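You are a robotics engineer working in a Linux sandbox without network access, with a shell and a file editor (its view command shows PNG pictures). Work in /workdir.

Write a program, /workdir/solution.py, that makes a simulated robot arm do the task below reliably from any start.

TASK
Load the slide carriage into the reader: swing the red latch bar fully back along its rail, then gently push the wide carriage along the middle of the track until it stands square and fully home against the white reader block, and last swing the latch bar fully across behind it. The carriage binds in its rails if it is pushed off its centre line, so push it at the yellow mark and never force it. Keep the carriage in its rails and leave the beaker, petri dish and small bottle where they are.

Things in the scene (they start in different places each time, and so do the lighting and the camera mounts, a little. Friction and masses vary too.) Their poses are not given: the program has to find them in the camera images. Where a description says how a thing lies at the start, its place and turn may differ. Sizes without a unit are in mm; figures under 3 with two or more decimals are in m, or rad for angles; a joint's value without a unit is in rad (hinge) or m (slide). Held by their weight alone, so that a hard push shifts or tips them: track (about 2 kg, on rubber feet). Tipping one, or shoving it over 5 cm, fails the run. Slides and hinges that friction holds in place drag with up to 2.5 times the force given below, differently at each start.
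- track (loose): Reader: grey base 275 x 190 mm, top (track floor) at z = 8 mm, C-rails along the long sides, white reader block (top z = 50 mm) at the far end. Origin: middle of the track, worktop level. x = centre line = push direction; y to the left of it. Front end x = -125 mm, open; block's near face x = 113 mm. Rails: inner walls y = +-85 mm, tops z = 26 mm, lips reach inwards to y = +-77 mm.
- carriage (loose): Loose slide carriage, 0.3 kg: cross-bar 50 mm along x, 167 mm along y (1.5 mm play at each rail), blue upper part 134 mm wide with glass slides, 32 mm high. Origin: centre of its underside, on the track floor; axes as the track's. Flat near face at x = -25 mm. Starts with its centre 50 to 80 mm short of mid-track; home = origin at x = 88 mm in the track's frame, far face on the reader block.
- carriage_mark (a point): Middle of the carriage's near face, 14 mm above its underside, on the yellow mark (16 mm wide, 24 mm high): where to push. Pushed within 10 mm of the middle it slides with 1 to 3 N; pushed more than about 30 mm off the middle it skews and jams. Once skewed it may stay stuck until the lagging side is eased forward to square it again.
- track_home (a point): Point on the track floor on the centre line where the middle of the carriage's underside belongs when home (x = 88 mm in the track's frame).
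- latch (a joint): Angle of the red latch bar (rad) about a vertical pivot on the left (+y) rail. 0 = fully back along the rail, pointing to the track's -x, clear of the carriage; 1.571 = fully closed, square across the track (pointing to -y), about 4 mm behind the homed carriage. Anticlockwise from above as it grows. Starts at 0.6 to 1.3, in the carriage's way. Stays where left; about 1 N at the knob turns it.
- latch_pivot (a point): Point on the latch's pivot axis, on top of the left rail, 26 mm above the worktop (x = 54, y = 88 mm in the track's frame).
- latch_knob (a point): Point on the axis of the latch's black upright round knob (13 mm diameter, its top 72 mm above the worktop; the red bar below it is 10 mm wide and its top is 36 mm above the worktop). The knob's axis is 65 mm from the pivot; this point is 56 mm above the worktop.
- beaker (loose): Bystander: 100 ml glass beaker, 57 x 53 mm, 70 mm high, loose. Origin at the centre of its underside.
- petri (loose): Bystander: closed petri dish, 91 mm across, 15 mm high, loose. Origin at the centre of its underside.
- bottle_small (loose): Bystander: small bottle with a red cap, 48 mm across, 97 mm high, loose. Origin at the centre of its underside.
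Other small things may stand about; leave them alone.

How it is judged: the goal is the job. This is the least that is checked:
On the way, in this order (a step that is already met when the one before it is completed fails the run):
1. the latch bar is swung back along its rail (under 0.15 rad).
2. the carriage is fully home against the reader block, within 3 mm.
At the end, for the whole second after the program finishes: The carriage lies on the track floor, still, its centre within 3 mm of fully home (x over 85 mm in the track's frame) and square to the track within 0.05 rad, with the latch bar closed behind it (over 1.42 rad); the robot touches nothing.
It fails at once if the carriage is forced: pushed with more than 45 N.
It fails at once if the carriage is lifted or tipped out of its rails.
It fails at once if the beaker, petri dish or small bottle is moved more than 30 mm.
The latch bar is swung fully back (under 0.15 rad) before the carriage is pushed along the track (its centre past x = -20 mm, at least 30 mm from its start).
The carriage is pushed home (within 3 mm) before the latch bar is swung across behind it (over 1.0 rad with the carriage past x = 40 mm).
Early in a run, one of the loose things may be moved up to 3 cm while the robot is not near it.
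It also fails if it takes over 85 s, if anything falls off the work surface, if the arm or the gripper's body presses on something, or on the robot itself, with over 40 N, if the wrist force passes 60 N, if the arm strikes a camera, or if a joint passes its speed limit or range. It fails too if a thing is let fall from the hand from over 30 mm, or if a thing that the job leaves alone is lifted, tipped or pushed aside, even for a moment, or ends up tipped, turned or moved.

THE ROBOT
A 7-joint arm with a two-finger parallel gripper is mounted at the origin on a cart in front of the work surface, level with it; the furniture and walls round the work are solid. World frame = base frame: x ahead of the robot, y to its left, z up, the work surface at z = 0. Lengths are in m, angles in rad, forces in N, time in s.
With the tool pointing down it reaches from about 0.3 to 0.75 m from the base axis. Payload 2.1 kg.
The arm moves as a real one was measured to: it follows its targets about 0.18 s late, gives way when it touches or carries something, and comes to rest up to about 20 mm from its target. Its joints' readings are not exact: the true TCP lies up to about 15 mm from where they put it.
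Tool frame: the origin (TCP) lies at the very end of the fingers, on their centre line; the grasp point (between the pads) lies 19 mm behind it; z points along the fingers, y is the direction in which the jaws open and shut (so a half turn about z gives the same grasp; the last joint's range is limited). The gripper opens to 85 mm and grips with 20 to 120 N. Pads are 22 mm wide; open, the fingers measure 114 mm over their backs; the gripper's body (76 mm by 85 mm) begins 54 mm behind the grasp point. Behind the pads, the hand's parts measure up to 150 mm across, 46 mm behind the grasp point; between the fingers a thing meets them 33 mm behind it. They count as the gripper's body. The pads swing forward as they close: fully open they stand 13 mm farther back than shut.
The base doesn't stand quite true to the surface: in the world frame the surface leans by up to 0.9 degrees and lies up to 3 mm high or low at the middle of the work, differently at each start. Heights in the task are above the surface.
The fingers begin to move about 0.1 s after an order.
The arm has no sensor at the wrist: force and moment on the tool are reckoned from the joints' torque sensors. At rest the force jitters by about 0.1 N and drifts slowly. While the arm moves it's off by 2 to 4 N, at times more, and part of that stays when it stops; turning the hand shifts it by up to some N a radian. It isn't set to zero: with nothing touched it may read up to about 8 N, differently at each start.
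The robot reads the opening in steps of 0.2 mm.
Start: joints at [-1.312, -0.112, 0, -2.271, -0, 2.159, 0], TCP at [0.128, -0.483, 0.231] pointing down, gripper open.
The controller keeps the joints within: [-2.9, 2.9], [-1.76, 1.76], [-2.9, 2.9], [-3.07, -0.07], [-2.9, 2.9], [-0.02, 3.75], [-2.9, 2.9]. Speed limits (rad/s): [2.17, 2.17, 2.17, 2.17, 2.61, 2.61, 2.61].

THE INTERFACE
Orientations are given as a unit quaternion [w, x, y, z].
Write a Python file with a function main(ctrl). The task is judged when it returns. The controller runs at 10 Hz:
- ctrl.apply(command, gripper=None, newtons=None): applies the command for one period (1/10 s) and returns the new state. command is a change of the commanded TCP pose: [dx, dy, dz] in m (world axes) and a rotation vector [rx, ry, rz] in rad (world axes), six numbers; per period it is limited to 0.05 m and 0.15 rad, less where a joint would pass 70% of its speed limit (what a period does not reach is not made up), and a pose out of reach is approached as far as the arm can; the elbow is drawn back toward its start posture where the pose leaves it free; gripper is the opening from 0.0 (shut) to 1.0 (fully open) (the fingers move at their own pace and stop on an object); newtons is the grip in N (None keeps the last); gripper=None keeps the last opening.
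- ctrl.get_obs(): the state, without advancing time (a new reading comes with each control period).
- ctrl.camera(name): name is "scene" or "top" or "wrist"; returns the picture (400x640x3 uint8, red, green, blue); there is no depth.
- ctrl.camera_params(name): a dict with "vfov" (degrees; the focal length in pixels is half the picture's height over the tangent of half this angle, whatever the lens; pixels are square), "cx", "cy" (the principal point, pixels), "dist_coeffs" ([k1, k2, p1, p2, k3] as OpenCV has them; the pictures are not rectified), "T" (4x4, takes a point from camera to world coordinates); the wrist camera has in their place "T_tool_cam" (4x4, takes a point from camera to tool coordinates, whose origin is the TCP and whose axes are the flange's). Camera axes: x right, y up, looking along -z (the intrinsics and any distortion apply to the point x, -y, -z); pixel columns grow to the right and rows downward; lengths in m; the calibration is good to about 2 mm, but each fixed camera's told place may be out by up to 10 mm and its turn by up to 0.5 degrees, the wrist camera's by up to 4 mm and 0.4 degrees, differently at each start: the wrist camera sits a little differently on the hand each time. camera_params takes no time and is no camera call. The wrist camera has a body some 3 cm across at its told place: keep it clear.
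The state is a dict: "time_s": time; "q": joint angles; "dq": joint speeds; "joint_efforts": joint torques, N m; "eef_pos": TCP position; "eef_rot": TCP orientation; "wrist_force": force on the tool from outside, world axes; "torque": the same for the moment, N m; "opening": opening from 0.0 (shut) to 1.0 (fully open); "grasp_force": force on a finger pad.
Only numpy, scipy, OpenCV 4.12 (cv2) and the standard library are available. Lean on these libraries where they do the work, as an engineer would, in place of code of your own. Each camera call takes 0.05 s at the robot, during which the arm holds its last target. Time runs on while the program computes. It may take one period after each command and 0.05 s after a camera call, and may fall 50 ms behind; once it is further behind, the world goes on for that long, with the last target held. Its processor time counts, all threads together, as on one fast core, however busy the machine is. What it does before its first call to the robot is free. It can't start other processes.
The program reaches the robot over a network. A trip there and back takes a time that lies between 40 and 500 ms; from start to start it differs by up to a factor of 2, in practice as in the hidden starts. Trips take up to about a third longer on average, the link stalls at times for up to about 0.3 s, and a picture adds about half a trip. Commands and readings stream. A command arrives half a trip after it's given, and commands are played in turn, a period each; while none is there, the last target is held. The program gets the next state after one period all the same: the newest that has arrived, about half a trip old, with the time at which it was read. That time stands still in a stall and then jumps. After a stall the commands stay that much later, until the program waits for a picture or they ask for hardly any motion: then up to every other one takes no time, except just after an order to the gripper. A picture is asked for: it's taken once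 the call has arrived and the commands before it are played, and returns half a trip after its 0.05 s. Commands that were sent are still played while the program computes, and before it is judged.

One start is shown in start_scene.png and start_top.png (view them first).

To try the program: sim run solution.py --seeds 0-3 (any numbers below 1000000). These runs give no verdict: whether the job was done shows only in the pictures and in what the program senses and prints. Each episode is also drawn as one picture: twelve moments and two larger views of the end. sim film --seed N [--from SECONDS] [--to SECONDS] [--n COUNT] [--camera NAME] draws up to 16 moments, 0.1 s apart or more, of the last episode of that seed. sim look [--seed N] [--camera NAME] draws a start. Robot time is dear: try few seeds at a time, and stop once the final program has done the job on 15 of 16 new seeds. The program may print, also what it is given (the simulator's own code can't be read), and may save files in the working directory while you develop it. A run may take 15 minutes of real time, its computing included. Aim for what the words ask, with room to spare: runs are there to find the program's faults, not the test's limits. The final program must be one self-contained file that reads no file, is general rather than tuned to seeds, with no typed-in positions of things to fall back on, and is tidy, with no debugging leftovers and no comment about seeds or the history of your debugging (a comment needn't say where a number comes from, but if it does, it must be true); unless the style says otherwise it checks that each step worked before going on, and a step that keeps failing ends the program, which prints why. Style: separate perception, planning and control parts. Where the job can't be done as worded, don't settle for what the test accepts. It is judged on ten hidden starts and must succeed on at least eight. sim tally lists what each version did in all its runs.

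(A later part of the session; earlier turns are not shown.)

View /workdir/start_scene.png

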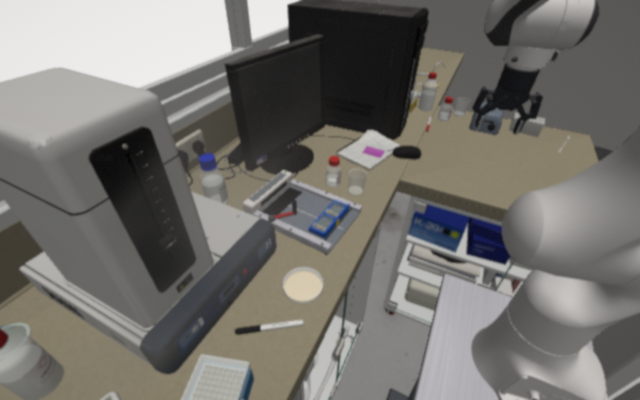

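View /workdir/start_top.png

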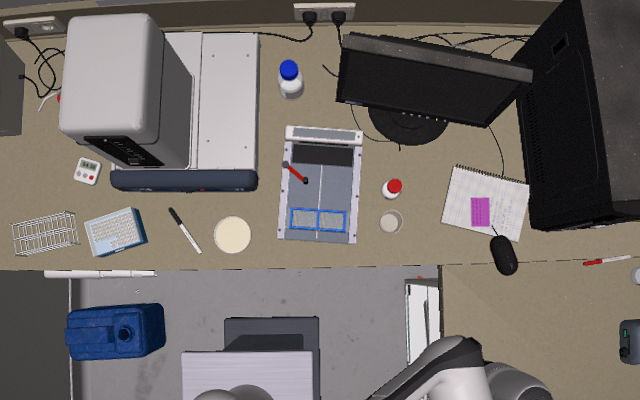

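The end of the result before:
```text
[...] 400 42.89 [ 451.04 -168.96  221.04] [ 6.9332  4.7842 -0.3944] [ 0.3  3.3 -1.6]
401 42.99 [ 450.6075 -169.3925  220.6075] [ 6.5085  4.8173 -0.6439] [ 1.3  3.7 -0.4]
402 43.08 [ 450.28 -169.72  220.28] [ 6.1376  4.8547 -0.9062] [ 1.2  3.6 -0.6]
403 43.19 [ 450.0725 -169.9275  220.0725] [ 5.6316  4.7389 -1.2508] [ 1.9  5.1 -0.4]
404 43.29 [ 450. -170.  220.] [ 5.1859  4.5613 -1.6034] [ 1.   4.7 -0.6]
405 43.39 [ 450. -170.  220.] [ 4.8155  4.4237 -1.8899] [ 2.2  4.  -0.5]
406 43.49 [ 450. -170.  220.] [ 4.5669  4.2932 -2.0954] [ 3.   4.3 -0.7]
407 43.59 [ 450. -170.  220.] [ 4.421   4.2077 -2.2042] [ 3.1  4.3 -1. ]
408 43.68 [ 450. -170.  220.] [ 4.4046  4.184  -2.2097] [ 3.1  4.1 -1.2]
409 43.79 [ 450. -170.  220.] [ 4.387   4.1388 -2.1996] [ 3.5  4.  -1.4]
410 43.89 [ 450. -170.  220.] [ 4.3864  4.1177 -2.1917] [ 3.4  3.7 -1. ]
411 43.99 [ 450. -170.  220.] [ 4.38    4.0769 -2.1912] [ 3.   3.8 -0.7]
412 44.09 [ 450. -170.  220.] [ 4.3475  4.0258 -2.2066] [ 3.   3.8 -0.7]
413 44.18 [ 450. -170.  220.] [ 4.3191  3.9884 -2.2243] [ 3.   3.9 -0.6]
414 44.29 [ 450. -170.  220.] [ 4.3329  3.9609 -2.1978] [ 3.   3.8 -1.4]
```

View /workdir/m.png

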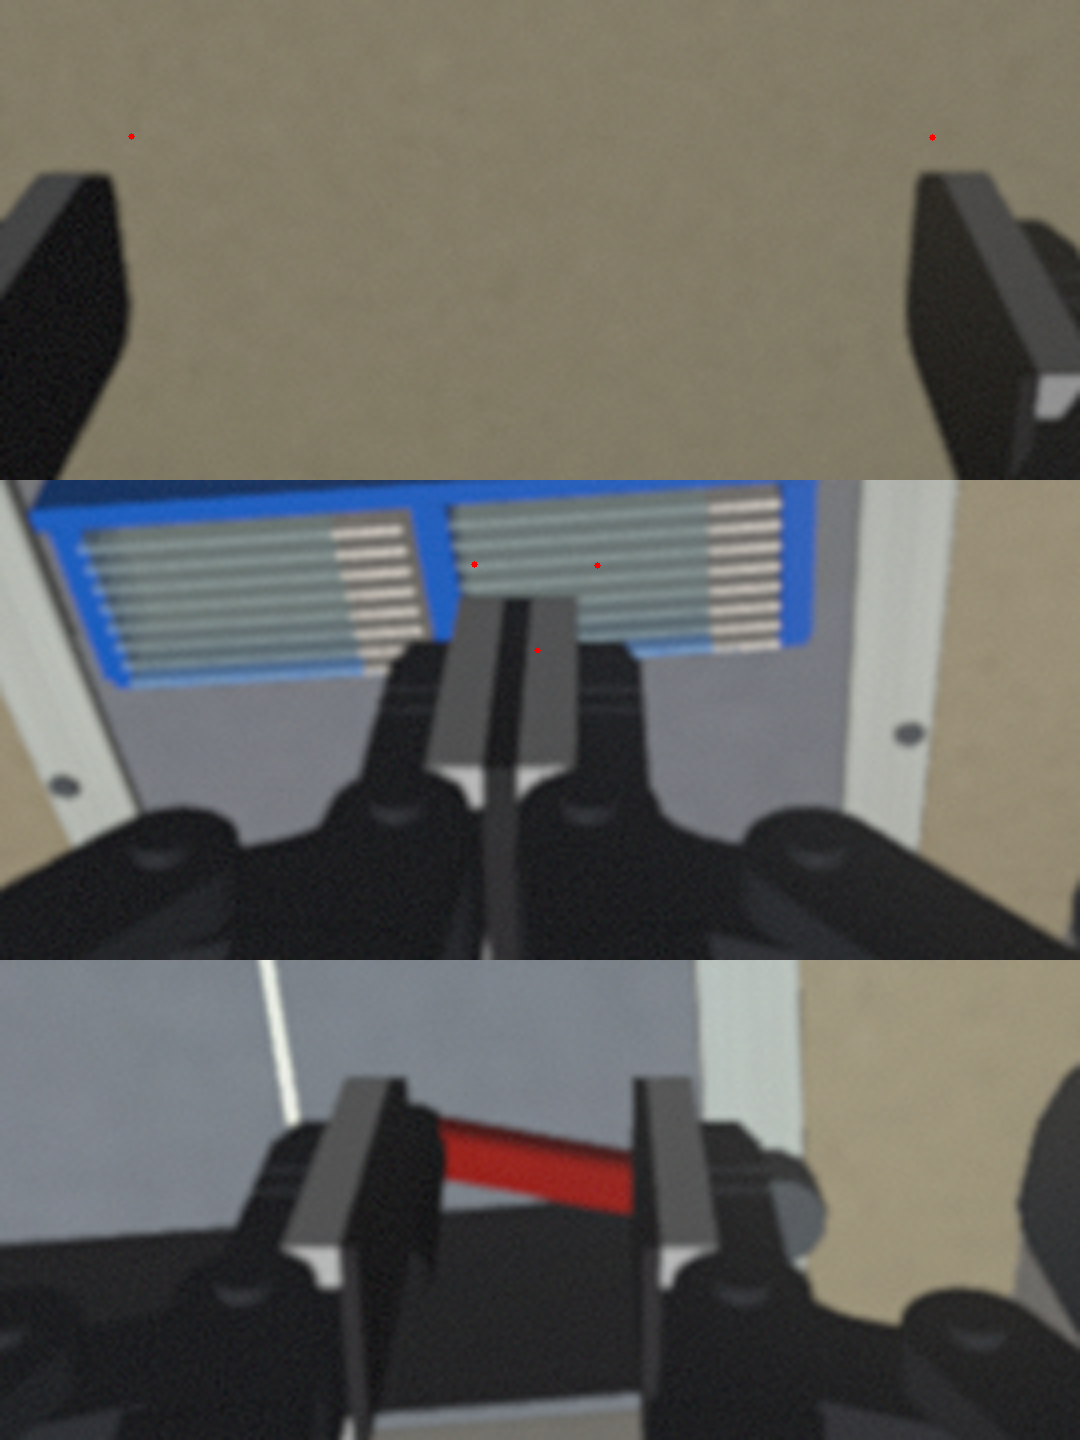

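```bash
cd /workdir; cat > solution.py <<'E'
"""Load the slide carriage: swing the latch back, push the carriage home, close the latch.

Perception finds the track roughly from above, then exactly from the screws on its rails
as the wrist camera sees them. Planning lays out tool poses in the track's frame. Control
follows them with the soft arm and feels for the end stops. Every step is checked by eye.
Lengths are in m, angles in rad, forces in N; poses are 4x4 matrices.
"""
from collections import deque
from dataclasses import dataclass
from itertools import combinations, permutations

import cv2
import numpy as np
from scipy import ndimage, optimize, stats
from scipy.spatial.transform import Rotation

# The reader, in the track's frame.
RAIL_TOP = 0.026
SCREWS = np.array([[x, y, RAIL_TOP] for y in (0.0905, -0.0905)
                   for x in (-0.1058, -0.0103, 0.0924)])
SCREW_RADIUS = 0.0033
CARRIAGE_LENGTH, CARRIAGE_BLUE_WIDTH, CARRIAGE_TOP = 0.050, 0.134, 0.040
CARRIAGE_MID_START, CARRIAGE_HOME = -0.065, 0.088
MARK_HEIGHT = 0.022
PIVOT = np.array([0.054, 0.088])
BAR_MID_HEIGHT = 0.032
KNOB_ARM, KNOB_DIAMETER = 0.065, 0.013
LATCH_BACK, LATCH_CLOSED = 0.0, np.pi / 2

# The hand.
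FULL_OPENING, PAD_WIDTH, OPEN_PAD_SETBACK = 0.085, 0.022, 0.013


class Failure(Exception):
    """The job cannot go on; the message says why."""


def pose(position=(0, 0, 0), rotation=Rotation.identity()):
    matrix = np.eye(4)
    matrix[:3, :3], matrix[:3, 3] = rotation.as_matrix(), position
    return matrix


def turn_between(start, end):
    """Rotation vector, in world axes, that takes one pose's orientation to another's."""
    return Rotation.from_matrix(end[:3, :3] @ start[:3, :3].T).as_rotvec()


def tool_pose(state):
    return pose(state["eef_pos"], Rotation.from_quat(state["eef_rot"], scalar_first=True))


# ---------------------------------------------------------------------------- perception

CAMERA_TO_OPENCV = np.diag([1.0, -1.0, -1.0, 1.0])


class Picture:
    """An image with its lens and its camera's pose (OpenCV axes) in the world."""

    def __init__(self, rgb, params, camera_pose):
        self.rgb = rgb.astype(np.float32)
        focal = rgb.shape[0] / 2 / np.tan(np.radians(params["vfov"]) / 2)
        self.matrix = np.array([[focal, 0, params["cx"]], [0, focal, params["cy"]], [0, 0, 1]])
        self.distortion = np.asarray(params["dist_coeffs"], float)
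        self.pose = camera_pose @ CAMERA_TO_OPENCV

    def project(self, points, frame):
        """Pixels of points that are given in a frame."""
        view = np.linalg.inv(self.pose) @ frame
        return cv2.projectPoints(np.asarray(points, float), cv2.Rodrigues(view[:3, :3])[0],
                                 view[:3, 3], self.matrix, self.distortion)[0][:, 0]

    def plan_view(self, frame, height, x_range, y_range, step):
        """The image laid onto a level plane of a frame: (view[x, y], x values, y values)."""
        xs, ys = np.arange(*x_range, step), np.arange(*y_range, step)
        grid = np.array([[0, step, xs[0]], [step, 0, ys[0]], [0, 0, height], [0, 0, 1]])
        grid_to_ray = (np.linalg.inv(self.pose) @ frame @ grid)[:3]
        maps = cv2.initUndistortRectifyMap(self.matrix, self.distortion, np.linalg.inv(grid_to_ray),
                                           np.eye(3), (len(ys), len(xs)), cv2.CV_32FC1)
        return cv2.remap(self.rgb, *maps, cv2.INTER_LINEAR), xs, ys


def blue_mask(rgb):
    red, green, blue = cv2.split(rgb)
    return (blue > 1.8 * red + 15) & (blue > 1.3 * green)


def red_mask(rgb):
    red, green, blue = cv2.split(rgb)
    return red > 1.7 * np.maximum(green, blue) + 10


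def rough_track_pose(top):
    """Track pose from above: the carriage's blue frame, with the red bar ahead on its left."""
    step = 0.002
    view, xs, ys = top.plan_view(np.eye(4), CARRIAGE_TOP, (0.2, 0.9), (-0.7, 0.5), step)
    origin = np.array([xs[0], ys[0]])
    reds = origin + step * np.argwhere(red_mask(view))
    labels, count = ndimage.label(ndimage.binary_closing(blue_mask(view), iterations=2))
    best, most_red = None, 10
    for label in range(1, count + 1):
        centre, sides, degrees = cv2.minAreaRect(np.argwhere(labels == label).astype(np.float32))
        if not np.allclose(step * np.sort(sides), (CARRIAGE_LENGTH, CARRIAGE_BLUE_WIDTH), atol=0.015):
            continue
        axis = np.radians(degrees) + (np.pi / 2 if sides[0] > sides[1] else 0)
        for yaw in (axis, axis + np.pi):
            track = (pose([*(origin + step * np.array(centre)), 0], Rotation.from_euler("z", yaw))
                     @ pose([-CARRIAGE_MID_START, 0, 0]))
            local = (reds - track[:2, 3]) @ track[:2, :2]
            near_pivot = np.sum(np.linalg.norm(local - PIVOT, axis=1) < KNOB_ARM)
            if near_pivot > most_red:
                best, most_red = track, near_pivot
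    return best


def camera_mount_shift(picture):
    """Correction to the wrist camera's told place, from the tips of the open fingers.

    The picture's pose is the camera's in the tool frame. None if the tips are not clear.
    """
    tips = np.array([[-PAD_WIDTH / 2, side * FULL_OPENING / 2, -OPEN_PAD_SETBACK] for side in (1, -1)])
    expected = picture.project(tips, np.eye(4))
    zoom, reach = 4, 20
    seen = []
    for pixel in expected:
        patch = cv2.getRectSubPix(picture.rgb.mean(axis=2), (2 * reach + 1,) * 2, tuple(pixel))
        patch = cv2.resize(patch, None, fx=zoom, fy=zoom, interpolation=cv2.INTER_LINEAR)
        rows, columns = np.nonzero(patch < (np.median(patch[:3 * zoom]) + patch.min()) / 2)
        if len(rows) == 0:
            return None
        at_tip = columns[rows < rows.min() + 2 * zoom]
        inner = at_tip.max() if pixel[0] < expected[:, 0].mean() else at_tip.min()
        seen.append(pixel + (np.array([inner, rows.min()]) + 0.5) / zoom - 0.5 - reach)
    fit = optimize.least_squares(
        lambda shift: (picture.project(tips - shift, np.eye(4)) - seen).ravel(), np.zeros(3), x_scale=1e-3)
    return fit.x if np.linalg.norm(fit.x) < 0.008 and np.abs(fit.fun).max() < 1.5 else None


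def screw_candidates(picture, track):
    """Dark dots on a light ground at rail height, as complex x + iy in the track's frame."""
    step, reach = 0.00075, 0.0056
    view, xs, ys = picture.plan_view(track, RAIL_TOP, (-0.19, 0.18), (-0.17, 0.17), step)
    half = int(reach / step)
    radius = step * np.hypot(*np.mgrid[-half:half + 1, -half:half + 1])
    template = ndimage.gaussian_filter((radius > SCREW_RADIUS).astype(np.float32), 1.0)
    grey = view.mean(axis=2)
    score = cv2.matchTemplate(grey, template, cv2.TM_CCOEFF_NORMED)
    contrast = cv2.matchTemplate(grey, (template - template.mean()) / (template.var() * template.size),
                                 cv2.TM_CCORR)
    peaks = np.argwhere((score == cv2.dilate(score, np.ones((9, 9)))) & (score > 0.7) & (contrast > 25))
    found = []
    for i, j in sorted(peaks, key=lambda peak: -score[tuple(peak)])[:14]:
        if 0 < i < score.shape[0] - 1 and 0 < j < score.shape[1] - 1:
            di, dj = ((a - c) / (2 * (a - 2 * b + c))
                      for a, b, c in (score[i - 1:i + 2, j], score[i, j - 1:j + 2]))
            found.append(complex(xs[i + half] + step * di, ys[j + half] + step * dj))
    return np.array(found)


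def match_screws(candidates):
    """Pair screws with candidates by the small plane motion that explains most of them."""
    model = SCREWS[:, 0] + 1j * SCREWS[:, 1]
    best, best_score = (np.array([], int), np.array([], complex)), 0
    for a, b in combinations(model, 2):
        for p, q in permutations(candidates, 2):
            stretch = (q - p) / (b - a)
            if abs(stretch - 1) > 0.15:
                continue
            shift = p - stretch * a
            distance = np.abs((stretch * model + shift)[:, None] - candidates)
            matched = np.flatnonzero(distance.min(axis=1) < 0.004)
            score = len(matched) - abs(shift) / 0.06
            if score > best_score:
                best, best_score = (matched, candidates[distance.argmin(axis=1)[matched]]), score
    return best


def refine_track_pose(picture, track, least_screws):
    """Track pose that puts the screws where the picture has them; None if too few agree."""
    for _ in range(2):
        matched, places = match_screws(screw_candidates(picture, track))
        if len(matched) < least_screws:
            return None
        pixels = picture.project([[p.real, p.imag, RAIL_TOP] for p in places], track)

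        def moved(change):
            return track @ pose(change[:3], Rotation.from_rotvec(change[3:]))

        def residuals(change):
            misfit = picture.project(SCREWS[matched], moved(change)) - pixels
            return np.r_[misfit.ravel(), change[3:5] * 10]  # holds the lean if the screws do not

        fit = optimize.least_squares(residuals, np.zeros(6), x_scale=1e-2)
        track = moved(fit.x)
    return track if np.abs(fit.fun).max() < 1.5 else None


def latch_angle(picture, track):
    """Direction of the red bar from its pivot; None if it is hidden."""
    view, xs, ys = picture.plan_view(track, BAR_MID_HEIGHT, (-0.02, 0.08), (0.01, 0.11), 0.0005)
    i, j = np.nonzero(red_mask(view))
    along = (PIVOT[0] - xs[i]) + 1j * (PIVOT[1] - ys[j])
    along = along[(np.abs(along) > 0.015) & (np.abs(along) < 0.052)]
    return float(np.angle(along.mean())) if len(along) > 300 else None


def carriage_place(picture, track):
    """(x, skew) of the carriage from the far top edge of its blue frame; None if hidden."""
    step = 0.0005
    view, xs, ys = picture.plan_view(track, CARRIAGE_TOP, (-0.12, 0.135), (-0.058, 0.058), step)
    mask = ndimage.binary_opening(blue_mask(view), iterations=2)
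    blueness = view[..., 2] - view[..., 0]
    edge = []
    for j in range(0, len(ys), 4):
        rows = np.flatnonzero(mask[:, j])
        if len(rows) and 8 <= rows[-1] < len(xs) - 8:
            first = rows[-1] - 6
            profile = blueness[first:first + 14, j]
            share = np.clip((profile - profile[-1]) / max(profile.max() - profile[-1], 1), 0, 1)
            share[:profile.argmax()] = 1
            edge.append((ys[j], xs[first] + step * (share.sum() - 0.5)))
    if len(edge) < 20:
        return None
    y, x = np.transpose(edge)
    slope, far_edge = stats.siegelslopes(x, y)
    if np.median(np.abs(x - far_edge - slope * y)) > 0.001:
        return None
    return far_edge - CARRIAGE_LENGTH / 2, -np.arctan(slope)


@dataclass
class Sighting:
    """The track's pose as the arm's own readings place it, and what was seen on the track."""
    track: np.ndarray
    latch: float
    carriage: tuple


class Eyes:
    def __init__(self, ctrl, arm):
        self.ctrl, self.arm = ctrl, arm
        self.wrist = ctrl.camera_params("wrist")
        self.mount = np.array(self.wrist["T_tool_cam"])

    def calibrate(self):
        """Correct the wrist camera's mount; the gripper must be open."""
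        shift = camera_mount_shift(Picture(self.arm.snap("wrist"), self.wrist, self.mount))
        if shift is None:
            print("fingertips not clear in the picture: keeping the told camera mount")
        else:
            self.mount = pose(shift) @ self.mount

    def find_track(self):
        params = self.ctrl.camera_params("top")
        return rough_track_pose(Picture(self.arm.snap("top"), params, np.array(params["T"])))

    def look(self, track, least_screws):
        rgb = self.arm.snap("wrist")
        picture = Picture(rgb, self.wrist, tool_pose(self.arm.state) @ self.mount)
        track = refine_track_pose(picture, track, least_screws)
        if track is None:
            return None
        return Sighting(track, latch_angle(picture, track), carriage_place(picture, track))


# ------------------------------------------------------------------------------ planning

WIDE_GAP, SWING_GAP = 0.030, 0.019  # between the pads: going over the knob, and swinging it
KNOB_HOLD_HEIGHT = 0.053            # of the fingertips: clear of the carriage and the bar
KNOB_CLEAR_HEIGHT = 0.095
SWING_LEAN = 0.2                    # keeps the hand in over the track, away from what stands beside it
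PUSH_TILT = 0.17                    # the fingertip leads, so that it alone meets the mark
PUSH_RUN_UP = 0.014
PUSH_CLEAR_HEIGHT = 0.065


def hand_down(yaw=0.0, tilt=0.0, lean=0.0):
    """Fingers down and jaws across the track, then turned, tilted tip-forward, leant to the right."""
    return Rotation.from_euler("XZY", [lean, yaw, -tilt]) * Rotation.from_euler("x", np.pi)


def viewpoint(track, loaded):
    """Where the wrist camera sees the whole track, or its far half once the carriage is there."""
    if loaded:
        return track @ pose([0.055, 0, 0.175], hand_down(tilt=0.33))
    return track @ pose([-0.03, 0, 0.20], hand_down(tilt=0.22))


def around_knob(track, angle, rise=0.0):
    """Jaws on either side of the knob, facing along its arc."""
    knob = PIVOT - KNOB_ARM * np.array([np.cos(angle), np.sin(angle)])
    return track @ pose([*knob, KNOB_HOLD_HEIGHT + rise], hand_down(yaw=angle, lean=SWING_LEAN))


def over_knob(track, angle):
    return around_knob(track, angle, KNOB_CLEAR_HEIGHT - KNOB_HOLD_HEIGHT)


def swing_path(track, start, end):
    """(pose at a distance along the knob's arc, distance at which the bar arrives)."""
    sense = np.sign(end - start)
    slack = (SWING_GAP - KNOB_DIAMETER) / 2
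    return (lambda s: around_knob(track, start + sense * s / KNOB_ARM),
            abs(end - start) * KNOB_ARM + slack)


def behind_carriage(track, x, side=0.0, rise=0.0):
    """Shut fingertips against the mark of a carriage whose centre is at x."""
    mark = [x - CARRIAGE_LENGTH / 2, side, MARK_HEIGHT + rise]
    return track @ pose(mark, hand_down(tilt=PUSH_TILT)) @ pose([-PAD_WIDTH / 2, 0, 0])


def push_path(track, start, side):
    """(pose at a distance along the push, distance at which the carriage is home)."""
    return lambda s: behind_carriage(track, start + s, side), CARRIAGE_HOME - start


# ------------------------------------------------------------------------------- control

PERIOD = 0.1
ARM_LAG = 0.24
TRAVEL_SPEED, APPROACH_SPEED, STROKE_SPEED, CREEP_SPEED = 0.16, 0.04, 0.03, 0.008
TURN_SPEED = 0.7
STOP_FORCE, BLOCKED_FORCE = 4.0, 12.0
STOP_ZONE = 0.008       # an end stop may be met this much before its expected place,
OVERRUN = 0.004         # or this much after it
MAX_LEAD = 0.03         # of the target over the end of a stroke
MAX_SAG = 0.025


class Arm:
    """Follows tool poses, making up for the sag between what is ordered and what is read."""

    def __init__(self, ctrl):
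        self.ctrl = ctrl
        self.state = ctrl.get_obs()
        self.target = tool_pose(self.state)
        self.ordered = self.target.copy()
        self.history = deque([self.ordered[:3, 3]] * 20, maxlen=20)
        self.forces = deque([self.state["wrist_force"]], maxlen=3)
        self.sag = np.zeros(3)
        self.trips = []
        self.opening = None

    @property
    def position(self):
        return np.asarray(self.state["eef_pos"])

    @property
    def force(self):
        return np.mean(self.forces, axis=0)

    @property
    def delay(self):
        """Time from an order to the reading that shows it done."""
        return ARM_LAG + np.clip(np.median(self.trips), 0.04, 0.7)

    def snap(self, camera):
        """Take a picture; the wait for it tells how slow the link is."""
        before = self.state["time_s"]
        rgb = self.ctrl.camera(camera)
        self.state = self.ctrl.get_obs()
        self.trips.append((self.state["time_s"] - before - 0.05) / 1.3)
        self.history.extend([self.history[-1]] * round(self.trips[-1] / PERIOD))
        return rgb

    def set_gap(self, gap):
        self.opening = gap / FULL_OPENING

    def step(self, target, learn=np.zeros((3, 3))):
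        """One period towards a pose; learn projects onto the directions in which sag is updated."""
        order = pose(-self.sag) @ target
        change = np.r_[order[:3, 3] - self.ordered[:3, 3], turn_between(self.ordered, order)]
        before = self.state["time_s"]
        self.state = self.ctrl.apply(change, gripper=self.opening, newtons=20)
        self.opening = None
        self.target, self.ordered = target, order
        self.history.append(order[:3, 3])
        if self.state["time_s"] > before:
            self.forces.append(self.state["wrist_force"])
            back = round(self.delay / PERIOD)
            expected = np.mean([self.history[-back - k] for k in (0, 1, 2)], axis=0)
            self.sag += 0.35 * learn @ (self.position - expected - self.sag)
            self.sag = np.clip(self.sag, -MAX_SAG, MAX_SAG)

    def glide(self, goal, speed):
        """Poses along a straight line from the present target, starting and ending smoothly."""
        start = self.target
        shift, turn = goal[:3, 3] - start[:3, 3], turn_between(start, goal)
        duration = max(np.linalg.norm(shift) / speed, np.linalg.norm(turn) / TURN_SPEED, 0.4)
        for u in np.linspace(0, 1, int(np.ceil(duration / PERIOD)) + 1)[1:]:
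            u = u * u * (3 - 2 * u)
            yield pose(start[:3, 3] + u * shift,
                       Rotation.from_rotvec(u * turn) * Rotation.from_matrix(start[:3, :3]))

    def travel(self, goal, speed=TRAVEL_SPEED):
        for target in self.glide(goal, speed):
            self.step(target)

    def hold(self, seconds):
        for _ in range(round(seconds / PERIOD)):
            self.step(self.target)

    def come_to_rest(self):
        self.hold(ARM_LAG + 0.3)

    def settle(self, tolerance=0.002, patience=2.5):
        """Work off the sag at the present target."""
        self.hold(self.delay)
        for _ in range(round(patience / PERIOD)):
            if np.linalg.norm(self.position - self.target[:3, 3]) < tolerance:
                break
            self.step(self.target, np.eye(3))

    def lower(self, goal):
        """Go down to a pose; False if something is in the way or the pose is missed."""
        free = self.force
        for target in self.glide(goal, APPROACH_SPEED):
            self.step(target, np.diag([1.0, 1.0, 0.0]))
            if self.force[2] - free[2] > BLOCKED_FORCE:
                return False
        self.settle(tolerance=0.003, patience=1.2)
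        return np.linalg.norm(self.position - goal[:3, 3]) < 0.007

    def lift(self, goal):
        for target in self.glide(goal, 1.5 * APPROACH_SPEED):
            self.step(target, np.diag([1.0, 1.0, 0.0]))

    def stroke(self, path, length):
        """Push along a path, slowing down to feel for the stop at its end.

        Returns how far along the path the tool got.
        """
        free = self.force
        sliding = deque([free], maxlen=8)
        s, speed, reached = 0.0, 0.0, 0.0
        while s < length + MAX_LEAD and reached < length + OVERRUN:
            speed = min(np.clip((length - reached) / (2.5 * self.delay), CREEP_SPEED, STROKE_SPEED),
                        speed + CREEP_SPEED)
            s += speed * PERIOD
            here = path(reached)[:3, 3]
            ahead = path(reached + 0.001)[:3, 3] - here
            ahead /= np.linalg.norm(ahead)
            self.step(path(s), np.eye(3) - np.outer(ahead, ahead))
            reached += ahead @ (self.position - here)
            if reached < length - STOP_ZONE:
                sliding.append(self.force)
            elif ahead @ (np.median(sliding, axis=0) - self.force) > STOP_FORCE:
                break
            if np.linalg.norm(self.force - free) > BLOCKED_FORCE:
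                break
        return reached


# ------------------------------------------------------------------------------- the job

TRIES = 3
LATCH_TOLERANCE, HOME_TOLERANCE, SQUARE_TOLERANCE = 0.08, 0.0015, 0.03
MARK_HALF_WIDTH = 0.008
TIME_LIMIT, STEP_TIME = 85.0, 14.0


class Job:
    def __init__(self, ctrl):
        self.arm = Arm(ctrl)
        self.eyes = Eyes(ctrl, self.arm)
        self.track = self.latch = self.carriage = self.skew = None

    def run(self):
        self.eyes.calibrate()
        self.find_track()
        self.arm.set_gap(WIDE_GAP)
        self.survey(loaded=False)
        self.achieve("swing the latch back", lambda: self.swing_latch(LATCH_BACK),
                     lambda: self.latch < LATCH_BACK + LATCH_TOLERANCE)
        self.achieve("push the carriage home", self.push_carriage, self.carriage_is_home)
        self.achieve("close the latch", lambda: self.swing_latch(LATCH_CLOSED),
                     lambda: self.latch > LATCH_CLOSED - LATCH_TOLERANCE)
        if not self.carriage_is_home():
            raise Failure("the carriage left its home while the latch was closed")

    def achieve(self, name, act, done):
        for _ in range(TRIES):
            if self.arm.state["time_s"] > TIME_LIMIT - STEP_TIME:
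                raise Failure(f"no time left to {name}")
            act()
            self.survey(loaded=self.carriage > 0)
            if done():
                return
        raise Failure(f"could not {name} in {TRIES} tries")

    def carriage_is_home(self):
        return self.carriage > CARRIAGE_HOME - HOME_TOLERANCE and abs(self.skew) < SQUARE_TOLERANCE

    def find_track(self):
        for _ in range(TRIES):
            self.track = self.eyes.find_track()
            if self.track is not None:
                return
        raise Failure("the track is not to be found in the top picture")

    def survey(self, loaded):
        """Measure track, latch and carriage from above, stepping back if the view is not enough."""
        for attempt in range(TRIES):
            self.arm.travel(pose([0, 0, 0.05 * attempt]) @ viewpoint(self.track, loaded))
            self.arm.come_to_rest()
            seen = self.eyes.look(self.track, least_screws=4)
            if seen is None:
                continue
            self.track = seen.track
            if seen.latch is not None and seen.carriage is not None:
                self.latch, (self.carriage, self.skew) = seen.latch, seen.carriage
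                print(f"{self.arm.state['time_s']:.1f} s: latch {self.latch:.3f} rad, "
                      f"carriage at {1000 * self.carriage:.1f} mm, skew {self.skew:.3f} rad")
                return
        raise Failure("the wrist camera cannot make out the track, the latch and the carriage")

    def swing_latch(self, end):
        arm, start = self.arm, self.latch
        arm.set_gap(WIDE_GAP)
        arm.travel(over_knob(self.track, start))
        arm.come_to_rest()
        seen = self.eyes.look(self.track, least_screws=3)
        if seen is not None:
            self.track = seen.track
        arm.travel(over_knob(self.track, start))
        arm.settle()
        angle = start
        if arm.lower(around_knob(self.track, start)):
            arm.set_gap(SWING_GAP)
            path, length = swing_path(self.track, start, end)
            reached = arm.stroke(path, length)
            angle = end + np.sign(end - start) * min(reached - length, 0) / KNOB_ARM
            arm.set_gap(WIDE_GAP)
            arm.travel(around_knob(self.track, angle))
            arm.hold(0.3)
        else:
            print("the fingers did not get down around the knob")
        arm.lift(over_knob(self.track, angle))

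    def push_carriage(self):
        """Push at the mark; on a skewed carriage, at the mark's edge on the lagging side."""
        arm, start = self.arm, self.carriage - PUSH_RUN_UP
        side = MARK_HALF_WIDTH * np.sign(self.skew) if abs(self.skew) > SQUARE_TOLERANCE else 0.0
        rise = PUSH_CLEAR_HEIGHT - MARK_HEIGHT
        arm.set_gap(0.0)
        arm.travel(behind_carriage(self.track, start, side, rise))
        arm.settle()
        x = start
        if arm.lower(behind_carriage(self.track, start, side)):
            self.carriage = start + arm.stroke(*push_path(self.track, start, side))
            x = self.carriage - 1.5 * PUSH_RUN_UP
            arm.travel(behind_carriage(self.track, x, side), APPROACH_SPEED)
        else:
            print("the fingers did not get down behind the carriage")
        arm.lift(behind_carriage(self.track, x, side, rise))


def main(ctrl):
    try:
        Job(ctrl).run()
        print("done: the carriage is home and latched")
    except Failure as failure:
        print(f"stopped: {failure}")
E
cat > tail.py <<'E'

# ---- dev logging
import pickle, os, time
_main=main
class _W:
    def __init__(s,c): s.c=c; s.log=[]; s.pics=[]; s.ev=[]
    def apply(s,cmd,**k):
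        o=s.c.apply(cmd,**k); s.log.append((np.array(cmd),o)); return o
    def get_obs(s): return s.c.get_obs()
    def camera_params(s,n): return s.c.camera_params(n)
    def camera(s,n):
        im=s.c.camera(n); s.pics.append((n,im,s.c.get_obs(),s.c.camera_params(n))); return im
def main(ctrl):
    np.set_printoptions(precision=1,suppress=True,linewidth=160)
    w=_W(ctrl); T=[]
    st=Arm.step
    def step(self,t,*a):
        st(self,t,*a); T.append((t.copy(),self.sag.copy(),self.delay))
    Arm.step=step
    for nm in('stroke','lower','settle','lift','travel'):
        def mk(f,nm):
            def g(self,*a,**k):
                i=len(w.log); r=f(self,*a,**k); w.ev.append((nm,i,len(w.log)))
                if nm=='stroke': print(f"  {self.state['time_s']:.1f} stroke over {1e3*(r-a[1]):.1f} lead",1e3*(self.target[:3,3]-self.position),'F',self.force-w.log[i][1]['wrist_force'],'delay %.2f'%self.delay)
                if nm=='lower': print(f"  {self.state['time_s']:.1f} lower",r,1e3*(self.position-self.target[:3,3]),'sag',1e3*self.sag)
                return r
            return g
        setattr(Arm,nm,mk(getattr(Arm,nm),nm))
    lk=Eyes.look; L=[]
    def look(self,t,**k):
        r=lk(self,t,**k); L.append((len(w.pics)-1,t,r and r.track,self.mount))
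        print('  look',None if r is None else (1e3*(np.linalg.inv(t)@r.track)[:3,3],1e3*turn_between(t,r.track),r.latch)); return r
    Eyes.look=look
    cm=camera_mount_shift
    def c2(p):
        r=cm(p); print('  mount',r if r is None else r*1e3); return r
    globals()['camera_mount_shift']=c2
    try: _main(w)
    finally:
        n='d/run_%d.pkl'%abs(int(ctrl.camera_params('top')['cx']*1e3)); print(n)
        pickle.dump(dict(log=w.log,pics=w.pics,ev=w.ev,T=T,L=L),open(n,'wb'))
E
cat > t1.py <<'E'
import pickle,time,numpy as np
from solution import *
np.set_printoptions(precision=4,suppress=True)
log,pics=pickle.load(open('d/p1.pkl','rb'))
t=time.process_time()
tr=rough_track_pose(Picture(pics[0][1],pics[0][3],pics[0][3]['T']));print(tr,time.process_time()-t)
c=pics[2][3];sh=camera_mount_shift(Picture(pics[2][1],c,c['T_tool_cam']));print(sh)
for i,p in enumerate(pics):
    if p[0]!='wrist' or i==2: continue
    t=time.process_time()
    P=Picture(p[1],c,tool_pose(p[2])@pose(sh)@c['T_tool_cam']);r=refine_track_pose(P,tr,3)
    if r is None: print(i,None,screw_candidates(P,tr));continue
    print(i,len(screw_candidates(P,r)),len(match_screws(screw_candidates(P,r))[0]),r[:3,3],Rotation.from_matrix(r[:3,:3]).as_rotvec(),latch_angle(P,r),carriage_place(P,r),round(time.process_time()-t,2))
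E
python3 t1.py
```

```text
[[ 0.9974 -0.0725  0.      0.5017]
 [ 0.0725  0.9974  0.     -0.1681]
 [ 0.      0.      1.      0.    ]
 [ 0.      0.      0.      1.    ]] 0.5052826209999992
[-0.0031 -0.0018  0.0025]
3 5 4 [ 0.5193 -0.1906  0.0049] [-0.0198 -0.0021  0.0885] 1.308830329848293 (np.float64(-0.07362483563939713), np.float64(-0.0009539680760639584)) 0.77
5 4 4 [ 0.5198 -0.1893  0.0051] [-0.02   -0.0042  0.0894] 1.3040836089296166 (np.float64(-0.07341275693346844), np.float64(-0.0007922151538245892)) 0.32
6 4 4 [ 0.5199 -0.188   0.0052] [-0.0188 -0.0038  0.0906] None (np.float64(-0.07368845133764027), np.float64(-0.00021114541473728207)) 0.41
7 4 4 [ 0.5207 -0.1884  0.0055] [-0.0177 -0.0034  0.0906] 1.2920755328775875 (np.float64(-0.07257156669612347), np.float64(-0.0004751658570261069)) 0.33
8 6 5 [ 0.521  -0.1891  0.0054] [-0.018  -0.0044  0.0907] 1.2895548409892534 (np.float64(-0.07187782572537796), np.float64(-0.0009435492454645585)) 0.15
9 7 4 [ 0.5209 -0.1898  0.005 ] [-0.0153  0.001   0.089 ] 1.2534342052301262 (np.float64(-0.06944314984668107), np.float64(-0.00033535123835759604)) 0.15
11 6 4 [ 0.5217 -0.1848  0.0056] [-0.0176 -0.003   0.0909] None (np.float64(-0.11669348865427306), np.float64(-0.0005845042870942236)) 0.13
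12 4 4 [ 0.5214 -0.1871  0.0051] [-0.0199 -0.0029  0.0905] 1.3110739448648947 (np.float64(-0.07354772787904804), np.float64(-7.29415387040807e-05)) 0.13
13 9 6 [ 0.5197 -0.1903  0.0049] [-0.0203 -0.0016  0.0873] 1.3042756770595108 (np.float64(-0.07357732265768566), np.float64(0.00014466867267328576)) 0.14
```

```bash
cd /workdir; python3 - <<'E'
s=open('solution.py').read()
s=s.replace("""        if len(rows) and 8 <= rows[-1] < len(xs) - 8:
""","""        if len(rows) and step * np.ptp(rows) > 0.9 * CARRIAGE_LENGTH and rows[-1] < len(xs) - 8:
""")
s=s.replace("""def main(ctrl):
    try:""","""def main(ctrl):
    cv2.setNumThreads(1)
    try:""")
open('solution.py','w').write(s)
E
cat solution.py tail.py > dev.py; sim run dev.py --seeds 1
```

```text
seed 1: ran (38.47 s, 0.34 s of it while the program computed)
  peaks (forces smoothed over 0.04 s; joint_speed as a share of its limit): {'wrist_N': 6.89, 'joint_speed': 0.37}
  printed:
      mount [-3.1 -1.8  2.5]
      look (array([ 17.3, -22.5,   5. ]), array([-20.3,  -2.4,  11.8]), 1.3126897986954007)
    4.1 s: latch 1.313 rad, carriage at -74.2 mm, skew -0.000 rad
      look (array([-0.8, -1.1, -0.6]), array([0.8, 4.6, 1.9]), 1.2693965085213177)
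      9.9 lower True [-0.5  0.4  0.4] sag [-7.6  4.8 -1.5]
      15.5 stroke over 3.6 lead [-0.9 18.7 -0.7] F [ 8.2 -7.7 -3.1] delay 0.35
      look (array([-0. ,  0.1, -0.1]), array([-3.6, -5.1, -2.9]), 0.0013562496574620454)
    18.8 s: latch 0.001 rad, carriage at -73.5 mm, skew -0.000 rad
      23.5 lower True [ 0.6 -0.3 -0.2] sag [-7.9  4.6  0.6]
      31.6 stroke over 1.9 lead [13.1  1.   0.5] F [-6.4 -2.   0.2] delay 0.36
      look None
      look None
      look None
    stopped: the wrist camera cannot make out the track, the latch and the carriage
    d/run_325795.pkl
seed 1 drawn, picture: /workdir/pics/film_3_1.png
1 run
```

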